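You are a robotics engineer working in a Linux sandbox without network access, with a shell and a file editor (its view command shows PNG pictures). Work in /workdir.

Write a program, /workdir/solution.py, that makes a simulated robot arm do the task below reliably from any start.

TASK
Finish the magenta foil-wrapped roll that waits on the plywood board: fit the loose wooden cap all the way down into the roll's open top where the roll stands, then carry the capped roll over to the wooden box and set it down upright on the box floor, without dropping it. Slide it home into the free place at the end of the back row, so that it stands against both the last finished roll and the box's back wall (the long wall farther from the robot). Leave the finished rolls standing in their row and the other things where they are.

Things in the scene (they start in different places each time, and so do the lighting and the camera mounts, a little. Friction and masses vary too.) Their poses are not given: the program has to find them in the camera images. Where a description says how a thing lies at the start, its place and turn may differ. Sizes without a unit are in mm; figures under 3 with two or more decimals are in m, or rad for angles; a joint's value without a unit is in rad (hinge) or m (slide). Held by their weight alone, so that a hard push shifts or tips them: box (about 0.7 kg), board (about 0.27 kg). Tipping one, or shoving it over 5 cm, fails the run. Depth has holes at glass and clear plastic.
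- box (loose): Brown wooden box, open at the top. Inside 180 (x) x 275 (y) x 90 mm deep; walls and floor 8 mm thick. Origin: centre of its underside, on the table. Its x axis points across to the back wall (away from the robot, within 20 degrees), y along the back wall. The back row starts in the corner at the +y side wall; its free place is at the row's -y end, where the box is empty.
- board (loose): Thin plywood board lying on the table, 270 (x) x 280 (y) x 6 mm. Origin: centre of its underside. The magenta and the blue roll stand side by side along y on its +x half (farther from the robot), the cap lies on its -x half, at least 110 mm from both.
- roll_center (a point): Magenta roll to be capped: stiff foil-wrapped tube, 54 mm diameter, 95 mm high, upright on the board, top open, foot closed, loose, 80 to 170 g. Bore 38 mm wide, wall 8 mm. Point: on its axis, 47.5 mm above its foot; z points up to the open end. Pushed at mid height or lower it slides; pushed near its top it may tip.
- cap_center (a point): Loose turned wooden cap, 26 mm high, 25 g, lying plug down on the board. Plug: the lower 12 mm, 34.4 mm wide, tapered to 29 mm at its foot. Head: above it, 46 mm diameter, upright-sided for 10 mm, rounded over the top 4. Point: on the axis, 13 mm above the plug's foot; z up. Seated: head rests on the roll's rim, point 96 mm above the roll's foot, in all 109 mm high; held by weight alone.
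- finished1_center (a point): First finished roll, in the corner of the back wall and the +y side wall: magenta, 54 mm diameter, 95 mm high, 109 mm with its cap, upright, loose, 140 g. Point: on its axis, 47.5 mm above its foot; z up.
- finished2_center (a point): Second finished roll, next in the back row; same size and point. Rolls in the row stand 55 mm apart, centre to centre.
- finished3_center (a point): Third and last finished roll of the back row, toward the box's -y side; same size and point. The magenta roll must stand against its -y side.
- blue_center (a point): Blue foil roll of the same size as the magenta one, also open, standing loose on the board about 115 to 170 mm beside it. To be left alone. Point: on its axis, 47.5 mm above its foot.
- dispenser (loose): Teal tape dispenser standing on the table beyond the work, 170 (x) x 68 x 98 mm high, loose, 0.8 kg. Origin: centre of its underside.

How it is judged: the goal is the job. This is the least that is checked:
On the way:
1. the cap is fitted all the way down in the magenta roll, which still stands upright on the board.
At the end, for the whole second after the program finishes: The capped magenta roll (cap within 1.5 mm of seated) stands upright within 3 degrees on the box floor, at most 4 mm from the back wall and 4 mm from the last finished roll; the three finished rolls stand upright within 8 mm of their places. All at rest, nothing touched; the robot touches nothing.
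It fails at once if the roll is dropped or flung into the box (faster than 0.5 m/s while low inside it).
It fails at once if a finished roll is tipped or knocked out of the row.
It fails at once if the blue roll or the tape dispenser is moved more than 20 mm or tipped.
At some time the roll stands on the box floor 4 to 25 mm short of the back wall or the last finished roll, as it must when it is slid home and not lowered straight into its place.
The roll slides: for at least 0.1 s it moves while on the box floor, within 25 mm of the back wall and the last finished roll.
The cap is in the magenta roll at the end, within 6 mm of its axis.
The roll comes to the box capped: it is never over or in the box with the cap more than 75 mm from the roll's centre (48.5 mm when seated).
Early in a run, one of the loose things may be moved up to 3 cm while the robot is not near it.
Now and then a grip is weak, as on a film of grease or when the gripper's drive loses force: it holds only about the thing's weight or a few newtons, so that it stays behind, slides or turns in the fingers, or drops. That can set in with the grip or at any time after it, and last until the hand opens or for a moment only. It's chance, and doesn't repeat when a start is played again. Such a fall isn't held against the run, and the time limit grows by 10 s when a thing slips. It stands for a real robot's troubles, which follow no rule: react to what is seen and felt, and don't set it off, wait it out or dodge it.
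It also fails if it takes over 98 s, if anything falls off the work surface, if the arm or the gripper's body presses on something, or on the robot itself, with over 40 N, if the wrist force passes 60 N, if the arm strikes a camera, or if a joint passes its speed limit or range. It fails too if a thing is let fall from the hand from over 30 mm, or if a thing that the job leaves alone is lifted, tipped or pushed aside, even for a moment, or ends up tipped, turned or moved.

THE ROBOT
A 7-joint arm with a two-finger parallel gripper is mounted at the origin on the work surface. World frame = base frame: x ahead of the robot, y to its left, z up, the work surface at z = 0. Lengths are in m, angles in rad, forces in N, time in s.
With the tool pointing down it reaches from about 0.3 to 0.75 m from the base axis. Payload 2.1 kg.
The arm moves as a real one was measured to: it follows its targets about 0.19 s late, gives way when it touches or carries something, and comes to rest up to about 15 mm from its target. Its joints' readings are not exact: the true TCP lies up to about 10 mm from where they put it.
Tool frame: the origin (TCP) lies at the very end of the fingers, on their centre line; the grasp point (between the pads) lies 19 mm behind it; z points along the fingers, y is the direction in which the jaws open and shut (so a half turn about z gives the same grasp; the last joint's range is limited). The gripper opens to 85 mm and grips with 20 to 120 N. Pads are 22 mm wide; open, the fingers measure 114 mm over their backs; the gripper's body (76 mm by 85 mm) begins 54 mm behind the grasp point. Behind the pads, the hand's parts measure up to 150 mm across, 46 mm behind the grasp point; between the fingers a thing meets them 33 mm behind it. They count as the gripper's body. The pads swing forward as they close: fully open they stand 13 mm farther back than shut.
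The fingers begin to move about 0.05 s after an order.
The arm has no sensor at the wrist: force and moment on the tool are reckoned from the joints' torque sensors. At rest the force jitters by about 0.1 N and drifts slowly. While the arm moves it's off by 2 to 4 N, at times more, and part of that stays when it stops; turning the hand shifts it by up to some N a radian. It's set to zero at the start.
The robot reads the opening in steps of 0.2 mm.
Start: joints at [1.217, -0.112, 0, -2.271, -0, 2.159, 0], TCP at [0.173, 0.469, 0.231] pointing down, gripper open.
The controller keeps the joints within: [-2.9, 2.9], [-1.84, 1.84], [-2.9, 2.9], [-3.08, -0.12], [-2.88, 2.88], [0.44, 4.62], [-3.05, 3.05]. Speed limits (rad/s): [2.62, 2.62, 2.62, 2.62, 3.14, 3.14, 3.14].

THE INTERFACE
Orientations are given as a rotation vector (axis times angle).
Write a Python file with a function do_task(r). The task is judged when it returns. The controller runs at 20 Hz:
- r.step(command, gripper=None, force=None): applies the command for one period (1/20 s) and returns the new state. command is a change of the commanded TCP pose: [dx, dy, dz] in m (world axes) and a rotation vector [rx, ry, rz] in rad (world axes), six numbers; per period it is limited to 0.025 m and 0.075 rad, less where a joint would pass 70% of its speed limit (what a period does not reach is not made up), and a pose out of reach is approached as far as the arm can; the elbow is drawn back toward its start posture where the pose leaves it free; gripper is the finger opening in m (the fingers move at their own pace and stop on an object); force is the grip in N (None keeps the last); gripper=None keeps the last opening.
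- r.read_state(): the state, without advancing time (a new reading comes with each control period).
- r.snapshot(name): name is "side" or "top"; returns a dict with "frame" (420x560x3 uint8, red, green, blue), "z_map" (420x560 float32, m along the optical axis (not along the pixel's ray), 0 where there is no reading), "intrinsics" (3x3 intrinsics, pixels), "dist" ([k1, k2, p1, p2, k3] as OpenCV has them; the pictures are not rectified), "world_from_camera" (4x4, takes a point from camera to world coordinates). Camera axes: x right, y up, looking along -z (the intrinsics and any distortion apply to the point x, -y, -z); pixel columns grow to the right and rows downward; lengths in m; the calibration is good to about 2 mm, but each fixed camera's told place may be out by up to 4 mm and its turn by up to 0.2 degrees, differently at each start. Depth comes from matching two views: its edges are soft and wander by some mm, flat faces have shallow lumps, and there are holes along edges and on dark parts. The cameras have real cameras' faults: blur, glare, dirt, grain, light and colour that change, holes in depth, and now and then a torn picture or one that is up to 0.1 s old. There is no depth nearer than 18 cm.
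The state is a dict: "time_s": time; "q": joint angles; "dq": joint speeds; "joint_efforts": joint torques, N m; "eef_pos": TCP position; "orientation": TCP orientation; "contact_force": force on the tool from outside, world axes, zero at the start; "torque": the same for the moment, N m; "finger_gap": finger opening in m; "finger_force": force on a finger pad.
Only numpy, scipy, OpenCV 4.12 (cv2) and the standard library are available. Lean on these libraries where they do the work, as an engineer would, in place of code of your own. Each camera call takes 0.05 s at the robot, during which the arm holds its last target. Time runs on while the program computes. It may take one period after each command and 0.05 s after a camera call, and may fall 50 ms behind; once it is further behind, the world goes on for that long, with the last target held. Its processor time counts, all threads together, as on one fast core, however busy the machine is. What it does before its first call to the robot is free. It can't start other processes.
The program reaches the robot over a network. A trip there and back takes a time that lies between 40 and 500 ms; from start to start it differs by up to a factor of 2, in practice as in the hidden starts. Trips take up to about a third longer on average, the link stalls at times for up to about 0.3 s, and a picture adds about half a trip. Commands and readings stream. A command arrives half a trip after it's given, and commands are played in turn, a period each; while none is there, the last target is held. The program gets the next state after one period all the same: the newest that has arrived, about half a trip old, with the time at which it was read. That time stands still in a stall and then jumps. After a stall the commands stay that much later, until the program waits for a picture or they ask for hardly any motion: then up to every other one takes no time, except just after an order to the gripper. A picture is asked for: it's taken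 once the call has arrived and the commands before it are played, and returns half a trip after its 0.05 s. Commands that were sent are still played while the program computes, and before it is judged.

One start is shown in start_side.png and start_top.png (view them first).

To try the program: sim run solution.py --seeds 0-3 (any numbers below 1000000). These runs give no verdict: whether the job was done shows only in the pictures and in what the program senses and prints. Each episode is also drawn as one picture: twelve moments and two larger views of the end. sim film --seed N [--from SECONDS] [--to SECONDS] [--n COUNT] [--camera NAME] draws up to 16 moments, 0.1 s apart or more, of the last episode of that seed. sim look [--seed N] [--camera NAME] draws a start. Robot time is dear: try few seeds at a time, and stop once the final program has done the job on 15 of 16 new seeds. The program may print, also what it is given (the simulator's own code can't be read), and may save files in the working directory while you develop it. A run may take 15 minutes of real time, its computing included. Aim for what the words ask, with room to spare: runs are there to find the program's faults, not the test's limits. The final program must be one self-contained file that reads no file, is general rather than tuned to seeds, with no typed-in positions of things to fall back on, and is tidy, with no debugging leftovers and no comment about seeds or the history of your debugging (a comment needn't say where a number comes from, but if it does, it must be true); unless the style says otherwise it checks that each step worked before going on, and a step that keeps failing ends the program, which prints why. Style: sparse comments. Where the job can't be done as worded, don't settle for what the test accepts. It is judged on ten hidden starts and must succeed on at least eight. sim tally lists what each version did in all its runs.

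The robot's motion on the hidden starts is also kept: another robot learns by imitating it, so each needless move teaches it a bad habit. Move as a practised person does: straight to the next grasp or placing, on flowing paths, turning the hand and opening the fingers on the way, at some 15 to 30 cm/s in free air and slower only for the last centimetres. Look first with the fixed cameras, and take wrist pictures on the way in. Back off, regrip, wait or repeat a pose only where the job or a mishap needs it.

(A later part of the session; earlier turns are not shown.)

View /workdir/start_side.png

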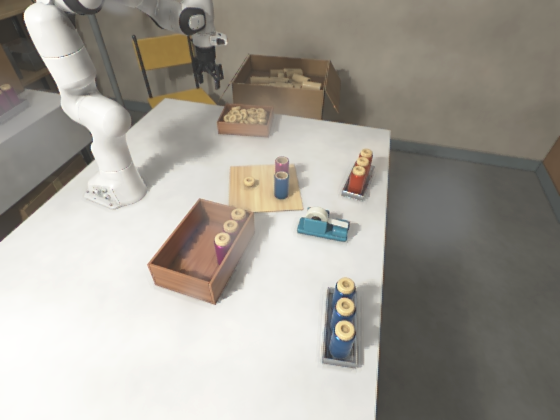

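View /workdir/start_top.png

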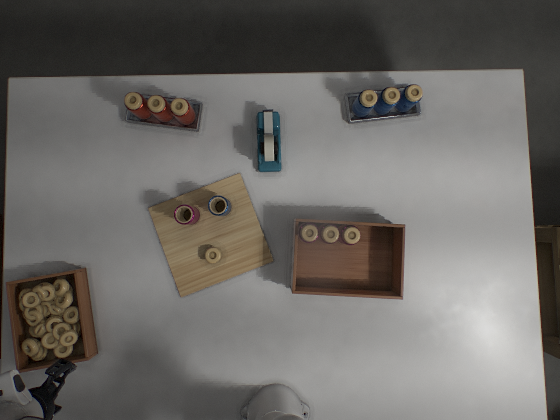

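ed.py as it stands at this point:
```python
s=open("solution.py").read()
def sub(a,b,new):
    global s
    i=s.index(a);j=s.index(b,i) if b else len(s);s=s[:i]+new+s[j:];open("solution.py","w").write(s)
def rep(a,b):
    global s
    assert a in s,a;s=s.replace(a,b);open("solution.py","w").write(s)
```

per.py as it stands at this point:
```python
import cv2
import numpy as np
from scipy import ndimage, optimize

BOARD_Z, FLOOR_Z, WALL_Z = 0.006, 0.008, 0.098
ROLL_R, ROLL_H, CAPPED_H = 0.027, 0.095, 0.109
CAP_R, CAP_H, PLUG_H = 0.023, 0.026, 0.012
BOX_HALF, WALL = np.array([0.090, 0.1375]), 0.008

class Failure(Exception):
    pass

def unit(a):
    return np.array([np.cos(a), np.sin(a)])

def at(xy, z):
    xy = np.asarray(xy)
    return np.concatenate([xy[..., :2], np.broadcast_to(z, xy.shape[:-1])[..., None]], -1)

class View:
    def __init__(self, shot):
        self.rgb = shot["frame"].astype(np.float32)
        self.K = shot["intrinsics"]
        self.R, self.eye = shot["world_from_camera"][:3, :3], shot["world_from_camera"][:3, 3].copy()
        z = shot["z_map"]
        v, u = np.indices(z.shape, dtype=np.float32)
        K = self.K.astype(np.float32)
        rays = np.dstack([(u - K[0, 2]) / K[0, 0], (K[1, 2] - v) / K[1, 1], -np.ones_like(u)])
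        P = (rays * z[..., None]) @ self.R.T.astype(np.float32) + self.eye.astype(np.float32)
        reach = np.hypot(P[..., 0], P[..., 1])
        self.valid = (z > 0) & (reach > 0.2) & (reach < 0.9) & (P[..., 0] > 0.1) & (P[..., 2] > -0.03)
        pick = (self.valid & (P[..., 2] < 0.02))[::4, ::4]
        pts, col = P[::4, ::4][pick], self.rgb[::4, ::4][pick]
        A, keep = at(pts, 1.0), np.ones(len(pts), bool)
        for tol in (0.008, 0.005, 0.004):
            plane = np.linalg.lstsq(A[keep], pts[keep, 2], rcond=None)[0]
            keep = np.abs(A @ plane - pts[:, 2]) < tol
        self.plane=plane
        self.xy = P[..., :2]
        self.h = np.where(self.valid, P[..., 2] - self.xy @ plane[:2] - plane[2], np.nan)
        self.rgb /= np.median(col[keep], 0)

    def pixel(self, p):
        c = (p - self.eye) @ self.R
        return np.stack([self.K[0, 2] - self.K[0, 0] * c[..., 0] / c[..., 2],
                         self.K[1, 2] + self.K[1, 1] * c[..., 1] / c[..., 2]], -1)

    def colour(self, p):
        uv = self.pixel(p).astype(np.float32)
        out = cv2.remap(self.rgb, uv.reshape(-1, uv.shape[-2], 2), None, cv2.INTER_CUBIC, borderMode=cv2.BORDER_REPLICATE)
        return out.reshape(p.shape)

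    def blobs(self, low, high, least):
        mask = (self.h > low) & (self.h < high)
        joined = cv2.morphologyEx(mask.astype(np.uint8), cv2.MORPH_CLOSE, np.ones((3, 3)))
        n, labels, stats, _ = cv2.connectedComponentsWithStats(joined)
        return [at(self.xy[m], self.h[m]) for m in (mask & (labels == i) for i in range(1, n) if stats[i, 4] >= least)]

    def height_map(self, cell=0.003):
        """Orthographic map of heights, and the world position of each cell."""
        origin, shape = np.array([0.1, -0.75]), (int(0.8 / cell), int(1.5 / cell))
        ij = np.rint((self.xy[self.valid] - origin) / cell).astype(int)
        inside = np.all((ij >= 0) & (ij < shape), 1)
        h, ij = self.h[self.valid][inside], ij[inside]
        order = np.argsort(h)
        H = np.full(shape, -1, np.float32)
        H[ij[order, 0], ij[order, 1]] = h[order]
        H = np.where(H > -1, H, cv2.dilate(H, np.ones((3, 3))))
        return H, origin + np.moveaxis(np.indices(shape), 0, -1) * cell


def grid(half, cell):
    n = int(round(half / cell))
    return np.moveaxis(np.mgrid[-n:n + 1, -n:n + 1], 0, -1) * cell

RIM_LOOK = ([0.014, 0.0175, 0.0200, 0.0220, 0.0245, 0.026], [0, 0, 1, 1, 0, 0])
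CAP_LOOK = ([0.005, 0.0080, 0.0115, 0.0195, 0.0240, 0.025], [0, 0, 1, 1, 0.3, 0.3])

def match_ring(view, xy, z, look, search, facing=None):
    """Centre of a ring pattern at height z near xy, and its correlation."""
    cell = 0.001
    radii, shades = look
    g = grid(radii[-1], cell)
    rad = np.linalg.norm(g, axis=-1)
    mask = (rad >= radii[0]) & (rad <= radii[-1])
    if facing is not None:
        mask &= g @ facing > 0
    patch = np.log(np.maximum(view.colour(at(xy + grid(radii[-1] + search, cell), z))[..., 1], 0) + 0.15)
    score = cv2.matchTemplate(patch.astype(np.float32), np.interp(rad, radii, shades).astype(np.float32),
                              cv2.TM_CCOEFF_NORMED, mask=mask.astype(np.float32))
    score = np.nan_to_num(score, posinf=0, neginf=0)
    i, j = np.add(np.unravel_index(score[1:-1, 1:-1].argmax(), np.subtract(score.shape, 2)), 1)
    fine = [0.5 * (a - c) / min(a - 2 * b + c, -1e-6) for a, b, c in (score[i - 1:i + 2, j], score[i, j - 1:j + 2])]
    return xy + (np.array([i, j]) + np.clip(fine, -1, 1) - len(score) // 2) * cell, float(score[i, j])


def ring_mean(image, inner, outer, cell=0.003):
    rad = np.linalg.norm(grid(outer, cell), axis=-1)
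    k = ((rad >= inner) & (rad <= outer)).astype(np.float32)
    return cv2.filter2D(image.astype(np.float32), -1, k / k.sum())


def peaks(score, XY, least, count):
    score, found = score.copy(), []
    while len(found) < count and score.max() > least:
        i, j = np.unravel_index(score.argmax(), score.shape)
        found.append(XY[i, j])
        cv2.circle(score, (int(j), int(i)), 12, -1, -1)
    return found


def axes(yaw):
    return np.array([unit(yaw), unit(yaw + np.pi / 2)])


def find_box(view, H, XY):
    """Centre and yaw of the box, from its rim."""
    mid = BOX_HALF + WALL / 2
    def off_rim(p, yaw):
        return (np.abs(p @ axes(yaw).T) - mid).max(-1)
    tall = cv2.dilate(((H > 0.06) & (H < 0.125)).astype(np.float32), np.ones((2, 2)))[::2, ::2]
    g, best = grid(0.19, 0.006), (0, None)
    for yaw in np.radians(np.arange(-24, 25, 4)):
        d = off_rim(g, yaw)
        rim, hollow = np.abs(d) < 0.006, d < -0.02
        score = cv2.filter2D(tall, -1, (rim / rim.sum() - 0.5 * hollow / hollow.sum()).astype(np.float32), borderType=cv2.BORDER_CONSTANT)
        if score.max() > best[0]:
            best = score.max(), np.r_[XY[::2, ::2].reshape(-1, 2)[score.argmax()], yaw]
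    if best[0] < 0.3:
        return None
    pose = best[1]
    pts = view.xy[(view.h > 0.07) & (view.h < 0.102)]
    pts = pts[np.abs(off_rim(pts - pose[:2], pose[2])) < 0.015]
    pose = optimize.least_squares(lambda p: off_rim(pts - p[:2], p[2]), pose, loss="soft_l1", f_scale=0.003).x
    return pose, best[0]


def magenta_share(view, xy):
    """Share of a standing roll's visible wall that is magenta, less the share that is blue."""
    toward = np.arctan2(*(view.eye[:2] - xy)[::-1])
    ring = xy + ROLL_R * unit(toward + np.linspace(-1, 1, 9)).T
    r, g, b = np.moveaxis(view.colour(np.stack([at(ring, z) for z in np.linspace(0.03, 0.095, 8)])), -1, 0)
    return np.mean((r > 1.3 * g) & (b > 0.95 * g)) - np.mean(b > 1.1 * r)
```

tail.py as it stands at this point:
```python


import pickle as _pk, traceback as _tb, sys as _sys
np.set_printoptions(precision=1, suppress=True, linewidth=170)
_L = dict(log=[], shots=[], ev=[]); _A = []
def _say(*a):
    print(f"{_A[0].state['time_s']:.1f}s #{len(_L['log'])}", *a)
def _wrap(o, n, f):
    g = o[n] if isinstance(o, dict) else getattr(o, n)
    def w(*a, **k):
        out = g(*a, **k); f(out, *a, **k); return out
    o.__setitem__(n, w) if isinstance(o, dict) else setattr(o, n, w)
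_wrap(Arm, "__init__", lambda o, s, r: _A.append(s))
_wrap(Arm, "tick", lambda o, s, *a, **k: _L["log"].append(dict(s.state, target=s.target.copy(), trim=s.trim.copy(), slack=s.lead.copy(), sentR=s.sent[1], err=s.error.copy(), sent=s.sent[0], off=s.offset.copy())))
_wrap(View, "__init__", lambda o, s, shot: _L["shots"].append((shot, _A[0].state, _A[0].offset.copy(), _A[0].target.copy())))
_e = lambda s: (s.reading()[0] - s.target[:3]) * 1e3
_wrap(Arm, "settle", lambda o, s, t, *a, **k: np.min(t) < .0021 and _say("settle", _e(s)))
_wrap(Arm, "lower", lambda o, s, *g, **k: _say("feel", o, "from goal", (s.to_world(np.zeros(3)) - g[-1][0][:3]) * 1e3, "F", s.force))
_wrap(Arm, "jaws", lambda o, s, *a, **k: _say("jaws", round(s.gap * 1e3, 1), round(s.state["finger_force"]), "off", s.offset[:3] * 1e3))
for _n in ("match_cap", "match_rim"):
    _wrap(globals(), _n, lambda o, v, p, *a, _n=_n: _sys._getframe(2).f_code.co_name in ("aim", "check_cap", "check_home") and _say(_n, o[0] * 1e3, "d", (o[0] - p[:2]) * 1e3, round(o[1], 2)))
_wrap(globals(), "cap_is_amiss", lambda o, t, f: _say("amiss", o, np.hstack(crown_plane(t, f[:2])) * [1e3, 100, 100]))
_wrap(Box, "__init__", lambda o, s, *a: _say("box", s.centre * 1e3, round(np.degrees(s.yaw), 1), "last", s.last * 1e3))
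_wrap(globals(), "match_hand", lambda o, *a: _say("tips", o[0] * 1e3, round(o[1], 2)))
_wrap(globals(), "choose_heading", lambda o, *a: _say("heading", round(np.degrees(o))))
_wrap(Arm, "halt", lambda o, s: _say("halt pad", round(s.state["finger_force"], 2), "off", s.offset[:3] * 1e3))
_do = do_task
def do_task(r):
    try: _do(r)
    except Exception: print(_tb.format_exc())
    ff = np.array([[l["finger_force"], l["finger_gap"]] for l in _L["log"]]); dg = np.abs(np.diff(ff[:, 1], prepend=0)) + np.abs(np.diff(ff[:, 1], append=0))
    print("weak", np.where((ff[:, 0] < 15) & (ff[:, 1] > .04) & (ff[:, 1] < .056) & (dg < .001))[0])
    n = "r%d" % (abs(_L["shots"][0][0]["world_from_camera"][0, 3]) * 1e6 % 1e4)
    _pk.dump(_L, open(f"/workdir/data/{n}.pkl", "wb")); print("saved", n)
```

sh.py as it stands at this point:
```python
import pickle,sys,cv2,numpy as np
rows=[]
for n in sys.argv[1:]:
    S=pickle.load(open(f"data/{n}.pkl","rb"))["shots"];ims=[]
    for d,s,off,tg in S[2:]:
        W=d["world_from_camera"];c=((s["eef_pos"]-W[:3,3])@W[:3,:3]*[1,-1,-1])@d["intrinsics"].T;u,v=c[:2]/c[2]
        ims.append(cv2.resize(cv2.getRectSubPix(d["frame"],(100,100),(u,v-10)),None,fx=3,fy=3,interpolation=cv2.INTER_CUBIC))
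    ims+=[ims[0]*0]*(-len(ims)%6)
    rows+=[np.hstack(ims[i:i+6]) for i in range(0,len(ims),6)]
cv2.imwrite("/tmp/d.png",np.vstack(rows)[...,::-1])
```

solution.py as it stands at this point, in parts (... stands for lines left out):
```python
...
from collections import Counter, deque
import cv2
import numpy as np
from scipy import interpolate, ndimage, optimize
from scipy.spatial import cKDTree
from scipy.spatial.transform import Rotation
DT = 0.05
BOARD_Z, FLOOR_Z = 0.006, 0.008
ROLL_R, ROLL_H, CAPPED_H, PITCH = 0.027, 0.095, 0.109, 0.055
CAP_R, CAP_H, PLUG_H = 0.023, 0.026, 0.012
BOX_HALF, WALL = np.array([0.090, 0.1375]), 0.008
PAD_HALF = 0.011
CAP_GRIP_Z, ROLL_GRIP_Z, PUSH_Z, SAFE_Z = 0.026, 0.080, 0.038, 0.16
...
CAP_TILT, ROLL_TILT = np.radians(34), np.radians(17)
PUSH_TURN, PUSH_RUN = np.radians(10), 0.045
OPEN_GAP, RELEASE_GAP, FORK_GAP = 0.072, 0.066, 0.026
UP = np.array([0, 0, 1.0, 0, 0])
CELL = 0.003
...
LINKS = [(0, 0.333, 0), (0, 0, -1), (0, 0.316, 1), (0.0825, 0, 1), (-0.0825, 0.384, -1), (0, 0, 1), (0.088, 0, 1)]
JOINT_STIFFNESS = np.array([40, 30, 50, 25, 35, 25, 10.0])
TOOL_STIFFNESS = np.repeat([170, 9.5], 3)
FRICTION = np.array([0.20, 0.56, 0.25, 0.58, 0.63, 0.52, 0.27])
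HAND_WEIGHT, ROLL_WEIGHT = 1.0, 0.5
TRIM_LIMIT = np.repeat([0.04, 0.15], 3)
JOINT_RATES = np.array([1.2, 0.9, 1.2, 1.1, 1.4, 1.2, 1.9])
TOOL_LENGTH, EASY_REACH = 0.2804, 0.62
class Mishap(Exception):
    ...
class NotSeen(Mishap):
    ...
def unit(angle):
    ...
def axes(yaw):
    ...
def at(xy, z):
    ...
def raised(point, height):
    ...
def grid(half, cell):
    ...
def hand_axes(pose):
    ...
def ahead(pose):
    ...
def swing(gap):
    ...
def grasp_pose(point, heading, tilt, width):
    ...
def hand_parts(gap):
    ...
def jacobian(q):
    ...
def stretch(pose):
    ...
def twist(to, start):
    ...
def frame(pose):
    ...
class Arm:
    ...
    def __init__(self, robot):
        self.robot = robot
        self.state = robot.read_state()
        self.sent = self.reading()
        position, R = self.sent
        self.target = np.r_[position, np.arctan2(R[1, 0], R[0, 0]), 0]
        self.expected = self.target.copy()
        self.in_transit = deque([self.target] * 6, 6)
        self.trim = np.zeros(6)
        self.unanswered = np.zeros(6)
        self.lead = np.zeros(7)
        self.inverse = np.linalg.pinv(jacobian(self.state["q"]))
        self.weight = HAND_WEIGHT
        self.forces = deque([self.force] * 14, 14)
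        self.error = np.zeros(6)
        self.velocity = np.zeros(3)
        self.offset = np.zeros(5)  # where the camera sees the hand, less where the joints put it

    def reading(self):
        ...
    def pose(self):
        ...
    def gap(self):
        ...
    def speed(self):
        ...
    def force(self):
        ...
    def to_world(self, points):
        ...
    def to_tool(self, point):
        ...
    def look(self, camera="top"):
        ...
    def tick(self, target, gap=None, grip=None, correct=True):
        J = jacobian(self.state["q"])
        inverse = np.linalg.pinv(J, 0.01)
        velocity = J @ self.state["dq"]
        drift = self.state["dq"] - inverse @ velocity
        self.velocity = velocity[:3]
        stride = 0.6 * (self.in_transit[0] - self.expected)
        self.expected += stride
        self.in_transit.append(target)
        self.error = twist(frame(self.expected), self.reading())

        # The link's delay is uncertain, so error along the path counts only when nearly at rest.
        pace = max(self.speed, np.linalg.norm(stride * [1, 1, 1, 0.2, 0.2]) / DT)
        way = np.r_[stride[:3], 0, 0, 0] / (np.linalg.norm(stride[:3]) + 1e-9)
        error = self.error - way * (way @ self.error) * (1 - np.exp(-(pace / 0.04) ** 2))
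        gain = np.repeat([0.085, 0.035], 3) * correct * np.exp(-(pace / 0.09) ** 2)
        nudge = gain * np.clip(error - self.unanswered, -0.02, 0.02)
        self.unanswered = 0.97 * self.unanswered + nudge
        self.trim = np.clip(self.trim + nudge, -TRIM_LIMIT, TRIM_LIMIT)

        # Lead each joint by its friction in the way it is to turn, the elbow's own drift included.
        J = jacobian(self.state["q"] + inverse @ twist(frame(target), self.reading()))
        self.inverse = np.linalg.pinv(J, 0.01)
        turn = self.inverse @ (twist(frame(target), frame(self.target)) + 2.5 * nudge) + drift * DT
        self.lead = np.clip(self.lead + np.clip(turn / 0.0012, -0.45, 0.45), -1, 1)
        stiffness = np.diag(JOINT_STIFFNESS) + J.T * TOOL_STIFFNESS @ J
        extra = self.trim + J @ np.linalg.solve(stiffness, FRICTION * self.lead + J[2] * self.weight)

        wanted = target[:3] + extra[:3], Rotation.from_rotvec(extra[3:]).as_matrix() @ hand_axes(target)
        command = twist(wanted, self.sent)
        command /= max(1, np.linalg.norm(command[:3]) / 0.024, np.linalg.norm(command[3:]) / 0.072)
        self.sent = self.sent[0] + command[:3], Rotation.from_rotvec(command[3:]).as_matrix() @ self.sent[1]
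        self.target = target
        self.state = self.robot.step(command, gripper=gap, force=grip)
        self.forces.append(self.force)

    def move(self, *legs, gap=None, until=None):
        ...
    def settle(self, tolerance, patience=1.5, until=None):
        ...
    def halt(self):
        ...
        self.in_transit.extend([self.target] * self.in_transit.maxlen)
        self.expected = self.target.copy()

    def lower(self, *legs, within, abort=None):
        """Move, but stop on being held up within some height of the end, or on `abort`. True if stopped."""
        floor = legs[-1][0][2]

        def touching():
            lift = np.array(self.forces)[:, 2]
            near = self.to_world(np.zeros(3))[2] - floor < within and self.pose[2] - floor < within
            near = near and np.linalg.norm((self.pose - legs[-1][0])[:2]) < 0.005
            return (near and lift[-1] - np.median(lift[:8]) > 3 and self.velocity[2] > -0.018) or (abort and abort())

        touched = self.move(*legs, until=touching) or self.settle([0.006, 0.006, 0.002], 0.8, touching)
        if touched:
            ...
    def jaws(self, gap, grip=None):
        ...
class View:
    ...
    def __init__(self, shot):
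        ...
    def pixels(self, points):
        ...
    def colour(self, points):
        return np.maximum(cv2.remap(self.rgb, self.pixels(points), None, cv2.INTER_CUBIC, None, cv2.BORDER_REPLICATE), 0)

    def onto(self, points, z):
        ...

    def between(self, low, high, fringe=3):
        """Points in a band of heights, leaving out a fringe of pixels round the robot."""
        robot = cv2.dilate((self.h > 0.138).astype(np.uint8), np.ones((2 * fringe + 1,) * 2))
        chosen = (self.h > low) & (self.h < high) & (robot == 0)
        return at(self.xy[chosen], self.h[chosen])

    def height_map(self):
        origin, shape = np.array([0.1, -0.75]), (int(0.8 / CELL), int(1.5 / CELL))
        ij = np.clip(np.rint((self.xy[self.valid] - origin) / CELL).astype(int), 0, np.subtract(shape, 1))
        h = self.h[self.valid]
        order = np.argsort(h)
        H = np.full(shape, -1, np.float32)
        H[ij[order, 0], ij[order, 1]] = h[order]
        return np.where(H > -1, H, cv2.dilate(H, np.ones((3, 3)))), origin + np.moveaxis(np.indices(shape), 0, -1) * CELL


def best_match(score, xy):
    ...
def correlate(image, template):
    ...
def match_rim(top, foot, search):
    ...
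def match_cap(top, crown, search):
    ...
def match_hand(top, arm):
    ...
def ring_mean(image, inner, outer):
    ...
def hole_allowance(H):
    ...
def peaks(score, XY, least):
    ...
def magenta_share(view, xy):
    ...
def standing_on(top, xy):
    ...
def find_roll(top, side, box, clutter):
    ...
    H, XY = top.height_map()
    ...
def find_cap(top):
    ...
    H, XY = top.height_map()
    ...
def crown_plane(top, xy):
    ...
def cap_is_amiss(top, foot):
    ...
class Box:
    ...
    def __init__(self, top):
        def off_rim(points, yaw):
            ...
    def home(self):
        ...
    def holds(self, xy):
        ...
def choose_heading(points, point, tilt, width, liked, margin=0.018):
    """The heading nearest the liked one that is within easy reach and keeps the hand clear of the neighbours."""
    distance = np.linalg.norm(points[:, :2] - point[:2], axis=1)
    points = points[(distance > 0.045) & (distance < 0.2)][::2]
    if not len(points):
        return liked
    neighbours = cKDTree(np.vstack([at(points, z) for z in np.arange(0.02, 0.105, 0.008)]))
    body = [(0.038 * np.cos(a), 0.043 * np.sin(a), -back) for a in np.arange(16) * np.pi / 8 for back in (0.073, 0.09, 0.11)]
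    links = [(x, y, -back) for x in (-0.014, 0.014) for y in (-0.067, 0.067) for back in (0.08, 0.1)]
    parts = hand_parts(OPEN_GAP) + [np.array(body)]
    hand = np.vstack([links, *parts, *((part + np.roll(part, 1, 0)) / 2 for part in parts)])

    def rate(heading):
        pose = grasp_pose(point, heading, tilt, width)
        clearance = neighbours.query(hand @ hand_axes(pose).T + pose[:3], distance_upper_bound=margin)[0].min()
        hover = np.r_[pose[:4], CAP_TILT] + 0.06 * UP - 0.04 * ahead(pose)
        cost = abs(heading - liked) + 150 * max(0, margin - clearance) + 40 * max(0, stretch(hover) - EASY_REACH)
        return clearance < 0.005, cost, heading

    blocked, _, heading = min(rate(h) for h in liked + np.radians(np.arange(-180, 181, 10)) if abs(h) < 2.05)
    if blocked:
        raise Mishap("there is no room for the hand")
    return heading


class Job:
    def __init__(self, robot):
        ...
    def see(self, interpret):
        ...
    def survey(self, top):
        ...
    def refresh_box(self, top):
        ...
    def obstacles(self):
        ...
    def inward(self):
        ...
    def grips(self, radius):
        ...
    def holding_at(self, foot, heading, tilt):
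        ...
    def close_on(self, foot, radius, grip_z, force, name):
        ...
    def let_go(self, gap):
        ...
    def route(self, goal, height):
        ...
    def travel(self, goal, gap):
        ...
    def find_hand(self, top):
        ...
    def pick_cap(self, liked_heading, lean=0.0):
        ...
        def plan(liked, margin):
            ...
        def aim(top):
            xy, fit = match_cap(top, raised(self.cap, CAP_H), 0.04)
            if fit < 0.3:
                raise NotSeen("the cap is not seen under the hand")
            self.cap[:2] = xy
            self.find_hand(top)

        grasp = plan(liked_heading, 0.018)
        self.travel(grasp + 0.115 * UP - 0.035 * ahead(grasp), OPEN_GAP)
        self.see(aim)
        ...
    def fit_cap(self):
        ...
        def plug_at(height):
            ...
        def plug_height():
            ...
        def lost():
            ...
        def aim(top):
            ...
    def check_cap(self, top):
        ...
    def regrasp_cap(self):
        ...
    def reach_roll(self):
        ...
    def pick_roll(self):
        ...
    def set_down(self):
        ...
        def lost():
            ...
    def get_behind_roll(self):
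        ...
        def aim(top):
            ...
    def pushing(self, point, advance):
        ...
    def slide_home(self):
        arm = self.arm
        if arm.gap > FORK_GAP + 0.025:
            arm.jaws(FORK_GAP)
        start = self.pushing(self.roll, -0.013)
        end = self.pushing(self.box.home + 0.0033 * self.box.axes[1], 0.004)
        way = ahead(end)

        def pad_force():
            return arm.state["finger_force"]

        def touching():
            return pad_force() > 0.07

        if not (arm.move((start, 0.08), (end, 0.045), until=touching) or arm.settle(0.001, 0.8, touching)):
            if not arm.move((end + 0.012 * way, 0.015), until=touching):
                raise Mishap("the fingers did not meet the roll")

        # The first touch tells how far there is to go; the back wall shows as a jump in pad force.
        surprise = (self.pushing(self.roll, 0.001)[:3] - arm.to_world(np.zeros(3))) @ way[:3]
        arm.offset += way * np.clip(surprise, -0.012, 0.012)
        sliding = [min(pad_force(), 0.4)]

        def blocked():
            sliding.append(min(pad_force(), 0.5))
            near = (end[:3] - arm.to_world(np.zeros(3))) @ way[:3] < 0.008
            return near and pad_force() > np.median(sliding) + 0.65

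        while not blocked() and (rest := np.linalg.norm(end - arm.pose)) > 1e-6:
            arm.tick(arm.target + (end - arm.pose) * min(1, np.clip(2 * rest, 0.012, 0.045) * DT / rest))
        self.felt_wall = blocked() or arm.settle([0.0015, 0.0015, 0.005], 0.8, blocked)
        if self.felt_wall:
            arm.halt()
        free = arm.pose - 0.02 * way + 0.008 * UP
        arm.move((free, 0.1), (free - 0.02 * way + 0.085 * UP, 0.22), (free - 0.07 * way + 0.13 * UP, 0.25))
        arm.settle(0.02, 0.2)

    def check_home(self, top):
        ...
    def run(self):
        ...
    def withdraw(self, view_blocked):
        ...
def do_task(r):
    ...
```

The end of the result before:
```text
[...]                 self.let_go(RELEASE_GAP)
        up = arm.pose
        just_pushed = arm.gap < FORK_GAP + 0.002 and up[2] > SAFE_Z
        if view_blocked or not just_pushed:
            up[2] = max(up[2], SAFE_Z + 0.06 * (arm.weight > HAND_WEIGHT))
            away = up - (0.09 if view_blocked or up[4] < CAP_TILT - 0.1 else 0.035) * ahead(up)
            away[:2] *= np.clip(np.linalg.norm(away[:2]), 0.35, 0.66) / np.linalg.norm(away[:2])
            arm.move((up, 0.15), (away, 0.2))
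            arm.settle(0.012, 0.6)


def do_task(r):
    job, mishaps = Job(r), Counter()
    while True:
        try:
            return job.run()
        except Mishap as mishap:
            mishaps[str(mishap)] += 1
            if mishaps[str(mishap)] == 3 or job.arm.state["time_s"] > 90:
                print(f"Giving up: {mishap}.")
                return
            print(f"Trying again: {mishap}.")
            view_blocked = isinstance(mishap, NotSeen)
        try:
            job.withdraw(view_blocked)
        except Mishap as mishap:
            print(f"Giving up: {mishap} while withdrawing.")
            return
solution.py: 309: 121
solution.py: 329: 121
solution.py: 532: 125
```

```bash
cd /workdir; python3 - <<'E'
from ed import *
rep("        self.error = np.zeros(6)\n","")
rep("        self.error = twist(","        error = twist(");rep("error = self.error - way * (way @ self.error)","error -= way * (way @ error)")
rep('''        def touching():
            return pad_force() > 0.07
''','''        def short_of(pose):
            return (pose[:3] - arm.to_world(np.zeros(3))) @ way[:3]

        to_roll = deque([0.012], 2)

        def touching():
            to_roll.append(short_of(self.pushing(self.roll, 0)))
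            return pad_force() > 0.07
''')
sub("        surprise = ","        sliding = [","        arm.offset += way * np.clip(np.median([*to_roll, 0.002]), -0.012, 0.012)\n")
sub("            near = (end[:3]","        while not blocked","            return short_of(end) < 0.012 and pad_force() > np.median(sliding) + 0.65\n\n")
rep("axes[1], 0.004)","axes[1], 0.005)")
rep('''            self.cap[:2] = xy
            self.find_hand(top)
''','''            self.cap[:2] = xy
            self.find_hand(top)
            xy, fit = match_rim(top, self.roll, 0.04)
            if fit > 0.5 and not self.capped:
                self.roll[:2] = xy
''')
rep("        return np.maximum(cv2.remap(self.rgb, self.pixels(points), None, cv2.INTER_CUBIC, None, cv2.BORDER_REPLICATE), 0)","        return cv2.remap(self.rgb, self.pixels(points), None, cv2.INTER_CUBIC, None, cv2.BORDER_REPLICATE).clip(0)")
rep("        return np.where(H > -1, H, cv2.dilate(H, np.ones((3, 3)))), origin","        H = np.where(H > -1, H, cv2.dilate(H, np.ones((3, 3))))\n        return H, origin")
rep("-back) for a in np.arange(16)","-back)\n            for a in np.arange(16)")
rep('''    def height_map(self):
''','''    def height_map(self):
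        """Heights seen from straight above (-1 where unknown), and each cell's position."""
''')
t=open("tail.py").read().replace("s.error.copy()","twist(frame(s.expected), s.reading())");open("tail.py","w").write(t)
import pickle,numpy as np,cv2
im=np.full((900,1800,3),255,np.uint8)
for k,n in enumerate(("r3912","r753","r3607")):
    L=pickle.load(open(f"data/{n}.pkl","rb"))["log"];t=np.array([l["time_s"] for l in L]);P=np.array([l["eef_pos"] for l in L]);S=np.array([l["sent"] for l in L])
    tt=np.arange(0,t[-1],.05);v=np.linalg.norm(np.gradient(np.c_[tuple(np.interp(tt,t,c) for c in P.T)],.05,axis=0),axis=1)
    for x,y,c in ((tt,v,(255,0,0)),(t,np.linalg.norm(np.gradient(S,.05,axis=0),axis=1),(0,0,255)),(t,P[:,2],(0,150,0))):
        cv2.polylines(im,[np.c_[x*60,k*300+295-y*800].astype(np.int32)],False,c,1,cv2.LINE_AA)
cv2.imwrite("/tmp/d.png",im)
E
```

View /tmp/d.png

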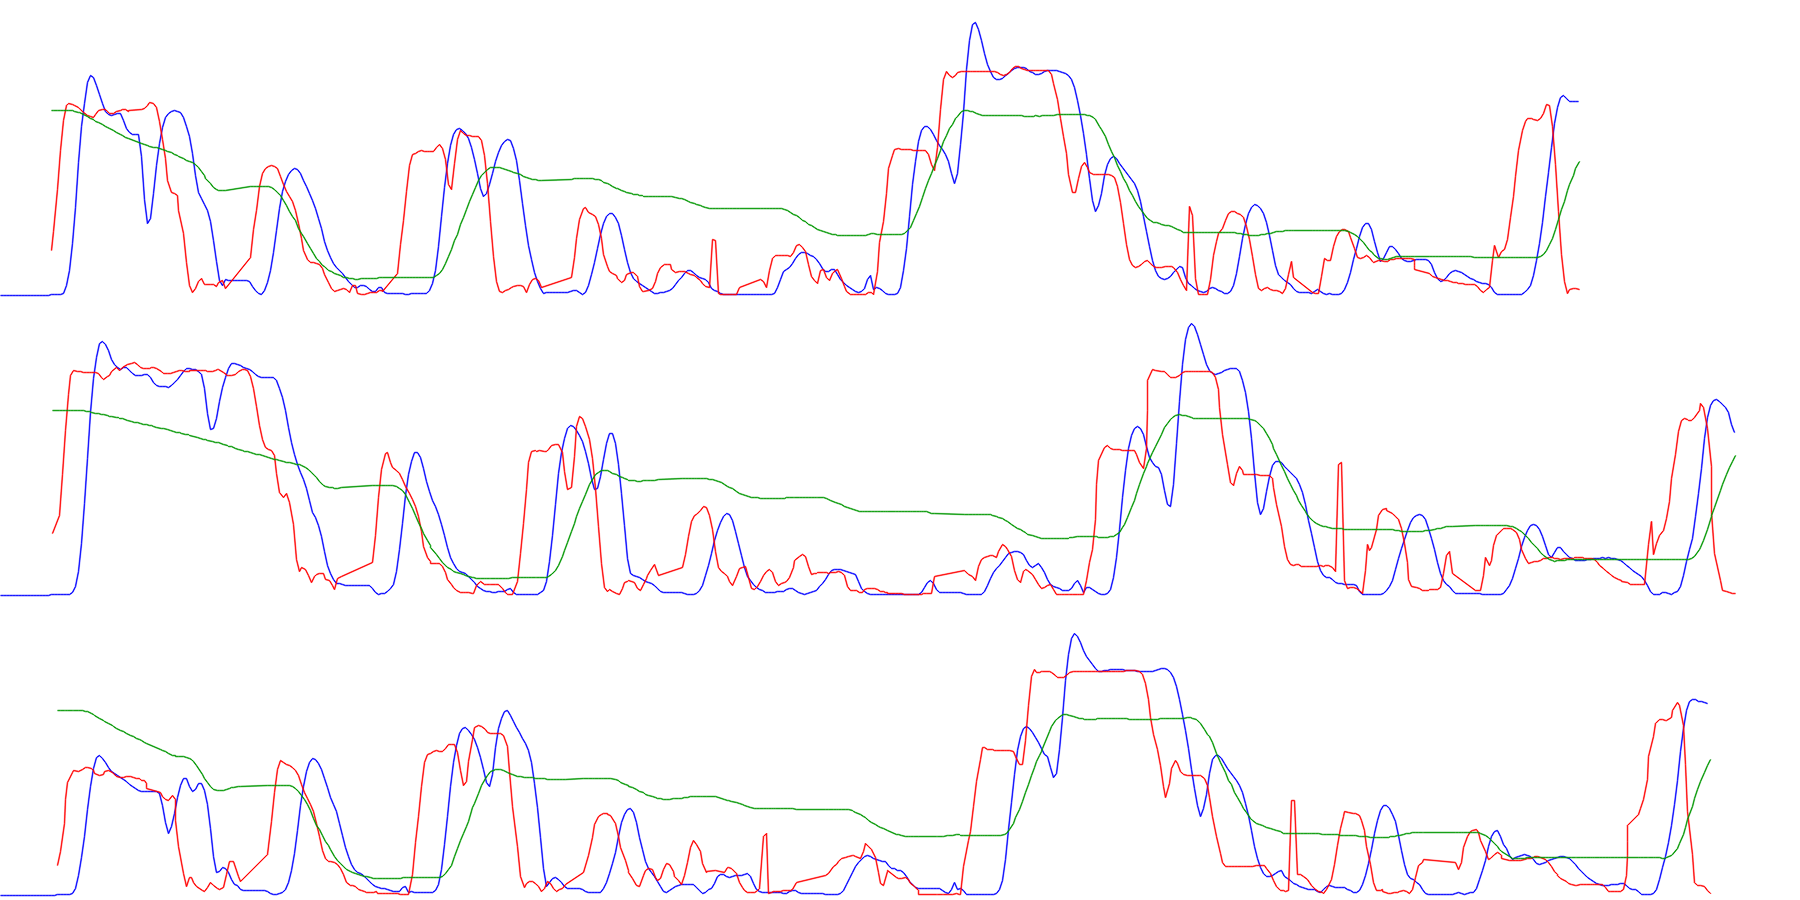

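```bash
cd /workdir; sim run solution.py --seeds 100-107
```

```text
seed 100: ran (29.78 s, 0.57 s of it while the program computed)
  peaks (forces smoothed over 0.04 s; joint_speed as a share of its limit): {'wrist_N': 6.86, 'joint_speed': 0.62}
  printed:
    Done: 0.9 mm off the row's line, -0.5 mm from the last finished roll.
seed 101: ran (26.67 s, 0.58 s of it while the program computed)
  peaks (forces smoothed over 0.04 s; joint_speed as a share of its limit): {'wrist_N': 7.3, 'joint_speed': 0.6}
  printed:
    Done: 1.7 mm off the row's line, -0.1 mm from the last finished roll.
seed 102: ran (30.96 s, 0.56 s of it while the program computed)
  peaks (forces smoothed over 0.04 s; joint_speed as a share of its limit): {'wrist_N': 8.2, 'joint_speed': 0.63}
  printed:
    Done: 0.1 mm off the row's line, -1.2 mm from the last finished roll.
seed 103: ran (28.72 s, 0.58 s of it while the program computed)
  peaks (forces smoothed over 0.04 s; joint_speed as a share of its limit): {'wrist_N': 8.99, 'joint_speed': 0.59}
  printed:
    Done: 0.2 mm off the row's line, -1.5 mm from the last finished roll.
seed 104: ran (28.73 s, 0.55 s of it while the program computed)
  peaks (forces smoothed over 0.04 s; joint_speed as a share of its limit): {'wrist_N': 8.37, 'joint_speed': 0.6}
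  printed:
    Done: 1.2 mm off the row's line, -0.4 mm from the last finished roll.
seed 105: ran (30.31 s, 0.59 s of it while the program computed)
  peaks (forces smoothed over 0.04 s; joint_speed as a share of its limit): {'wrist_N': 6.05, 'joint_speed': 0.41}
  printed:
    Done: 1.7 mm off the row's line, 1.1 mm from the last finished roll.
seed 106: ran (29.72 s, 0.56 s of it while the program computed)
  peaks (forces smoothed over 0.04 s; joint_speed as a share of its limit): {'wrist_N': 8.26, 'joint_speed': 0.58}
  printed:
    Done: 0.5 mm off the row's line, -1.4 mm from the last finished roll.
seed 107: ran (29.52 s, 0.55 s of it while the program computed)
  peaks (forces smoothed over 0.04 s; joint_speed as a share of its limit): {'wrist_N': 7.1, 'joint_speed': 0.47}
  printed:
    Done: 0.5 mm off the row's line, -1.9 mm from the last finished roll.
seed 100 drawn, picture: /workdir/pics/film_47_100.png
seed 101 drawn, picture: /workdir/pics/film_47_101.png
seed 102 drawn, picture: /workdir/pics/film_47_102.png
seed 103 drawn, picture: /workdir/pics/film_47_103.png
seed 104 drawn, picture: /workdir/pics/film_47_104.png
seed 105 drawn, picture: /workdir/pics/film_47_105.png
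seed 106 drawn, picture: /workdir/pics/film_47_106.png
seed 107 drawn, picture: /workdir/pics/film_47_107.png
8 run
```

```bash
cd /workdir; sim run solution.py --seeds 108-115 | grep -v drawn; sim tally | tail -4; python3 - <<'E'
import cv2,glob,numpy as np
ims=[]
for s in range(100,116):
    im=cv2.imread(sorted(glob.glob(f"pics/film_*_{s}.png"))[-1])[675+105:675+345,130:490];im=cv2.resize(im,None,fx=1.35,fy=1.35,interpolation=cv2.INTER_CUBIC);cv2.putText(im,str(s),(5,20),0,.7,(0,0,255),2);ims.append(im)
cv2.imwrite("/tmp/d.png",np.vstack([np.hstack(ims[i:i+4]) for i in range(0,16,4)]))
E
```

View /tmp/d.png

```text
seed 108: ran (28.57 s, 0.54 s of it while the program computed)
  peaks (forces smoothed over 0.04 s; joint_speed as a share of its limit): {'wrist_N': 5.73, 'joint_speed': 0.62}
  printed:
    Done: 0.5 mm off the row's line, -1.0 mm from the last finished roll.
seed 109: ran (29.59 s, 0.59 s of it while the program computed)
  peaks (forces smoothed over 0.04 s; joint_speed as a share of its limit): {'wrist_N': 6.96, 'joint_speed': 0.47}
  printed:
    Done: -1.1 mm off the row's line, -1.2 mm from the last finished roll.
seed 110: ran (28.73 s, 0.57 s of it while the program computed)
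  peaks (forces smoothed over 0.04 s; joint_speed as a share of its limit): {'wrist_N': 7.43, 'joint_speed': 0.5}
  printed:
    Done: -1.3 mm off the row's line, -1.0 mm from the last finished roll.
seed 111: ran (29.47 s, 0.53 s of it while the program computed)
  peaks (forces smoothed over 0.04 s; joint_speed as a share of its limit): {'wrist_N': 7.14, 'joint_speed': 0.44}
  printed:
    Done: 2.6 mm off the row's line, 0.5 mm from the last finished roll.
seed 112: ran (30.39 s, 0.58 s of it while the program computed)
  peaks (forces smoothed over 0.04 s; joint_speed as a share of its limit): {'wrist_N': 6.45, 'joint_speed': 0.56}
  printed:
    Done: 1.2 mm off the row's line, 1.3 mm from the last finished roll.
seed 113: ran (31.92 s, 0.54 s of it while the program computed)
  peaks (forces smoothed over 0.04 s; joint_speed as a share of its limit): {'wrist_N': 8.65, 'joint_speed': 0.38}
  printed:
    Done: 2.2 mm off the row's line, 0.3 mm from the last finished roll.
seed 114: ran (29.57 s, 0.58 s of it while the program computed)
  peaks (forces smoothed over 0.04 s; joint_speed as a share of its limit): {'wrist_N': 7.71, 'joint_speed': 0.58}
  printed:
    Done: 1.2 mm off the row's line, 0.5 mm from the last finished roll.
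seed 115: ran (29.04 s, 0.63 s of it while the program computed)
  peaks (forces smoothed over 0.04 s; joint_speed as a share of its limit): {'wrist_N': 7.82, 'joint_speed': 0.59}
  printed:
    Done: -0.8 mm off the row's line, -0.9 mm from the last finished roll.
8 run
version 13, dev.py: 1 runs, on seeds 23; peak wrist force 8 N, highest fall 0 mm, largest shift of a thing to be left alone 0 mm
version 14, dev.py: 1 runs, on seeds 23; peak wrist force 8 N, highest fall 0 mm, largest shift of a thing to be left alone 0 mm
version 15, dev.py: 1 runs, on seeds 23; peak wrist force 8 N, highest fall 2 mm, largest shift of a thing to be left alone 2 mm
version 16, solution.py as it stands: 16 runs, on seeds 100-115; peak wrist force 9 N, highest fall 2 mm, largest shift of a thing to be left alone 4 mm
```

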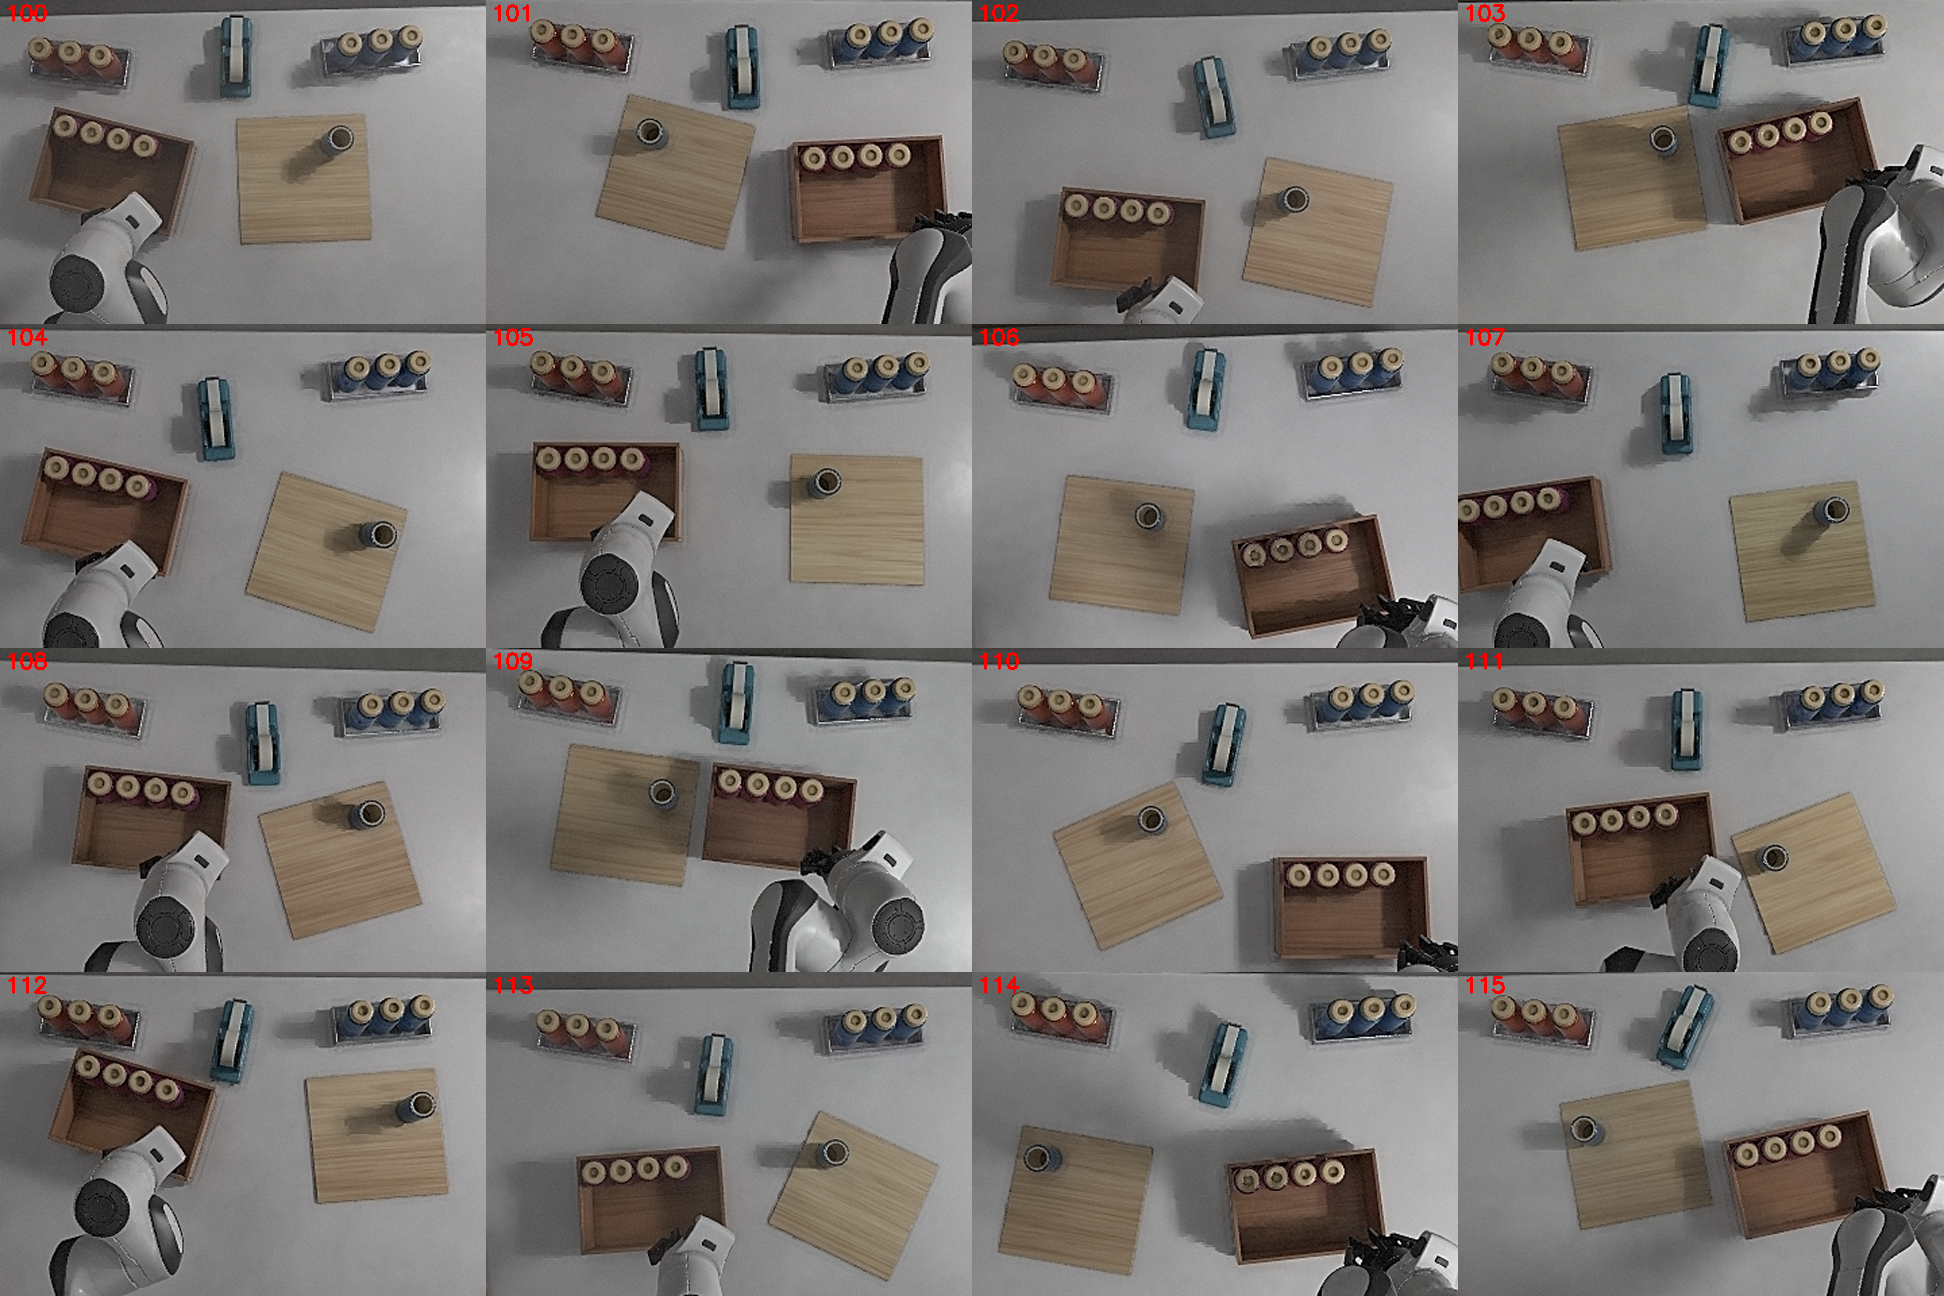

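```bash
cd /workdir; sim tally; grep -n -i "seed\|open(\|pickle\|debug" solution.py; mkdir -p dev; for f in *.py *.sh all.log; do [ $f = solution.py ] || mv $f dev/; done; mv data dev/; rm -rf __pycache__; ls
```

```text
versions 1-4: 14 runs
version 5, dev.py: 6 runs, on seeds 5-10; peak wrist force 7 N, highest fall 2 mm, largest shift of a thing to be left alone 2 mm
version 6, dev.py: 7 runs, on seeds 7,11-16; peak wrist force 8 N, highest fall 1 mm, largest shift of a thing to be left alone 3 mm
version 7, dev.py: 4 runs, on seeds 17-20; peak wrist force 8 N, highest fall 2 mm, largest shift of a thing to be left alone 1 mm
version 8, dev.py: 1 runs, on seeds 21; peak wrist force 63 N, highest fall 0 mm, largest shift of a thing to be left alone 0 mm
version 9, dev.py: 1 runs, on seeds 22; peak wrist force 61 N, highest fall 23 mm, largest shift of a thing to be left alone 0 mm
version 10, dev.py: 1 runs, on seeds 23; peak wrist force 58 N, highest fall 52 mm, largest shift of a thing to be left alone 10 mm
version 11, dev.py: 1 runs, on seeds 22; peak wrist force 6 N, highest fall 2 mm, largest shift of a thing to be left alone 1 mm
version 12, dev.py: 1 runs, on seeds 21; peak wrist force 7 N, highest fall 759 mm, largest shift of a thing to be left alone 0 mm
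version 13, dev.py: 1 runs, on seeds 23; peak wrist force 8 N, highest fall 0 mm, largest shift of a thing to be left alone 0 mm
version 14, dev.py: 1 runs, on seeds 23; peak wrist force 8 N, highest fall 0 mm, largest shift of a thing to be left alone 0 mm
version 15, dev.py: 1 runs, on seeds 23; peak wrist force 8 N, highest fall 2 mm, largest shift of a thing to be left alone 2 mm
version 16, solution.py as it stands: 16 runs, on seeds 100-115; peak wrist force 9 N, highest fall 2 mm, largest shift of a thing to be left alone 4 mm
dev
pics
solution.py
start_side.png
start_top.png
```

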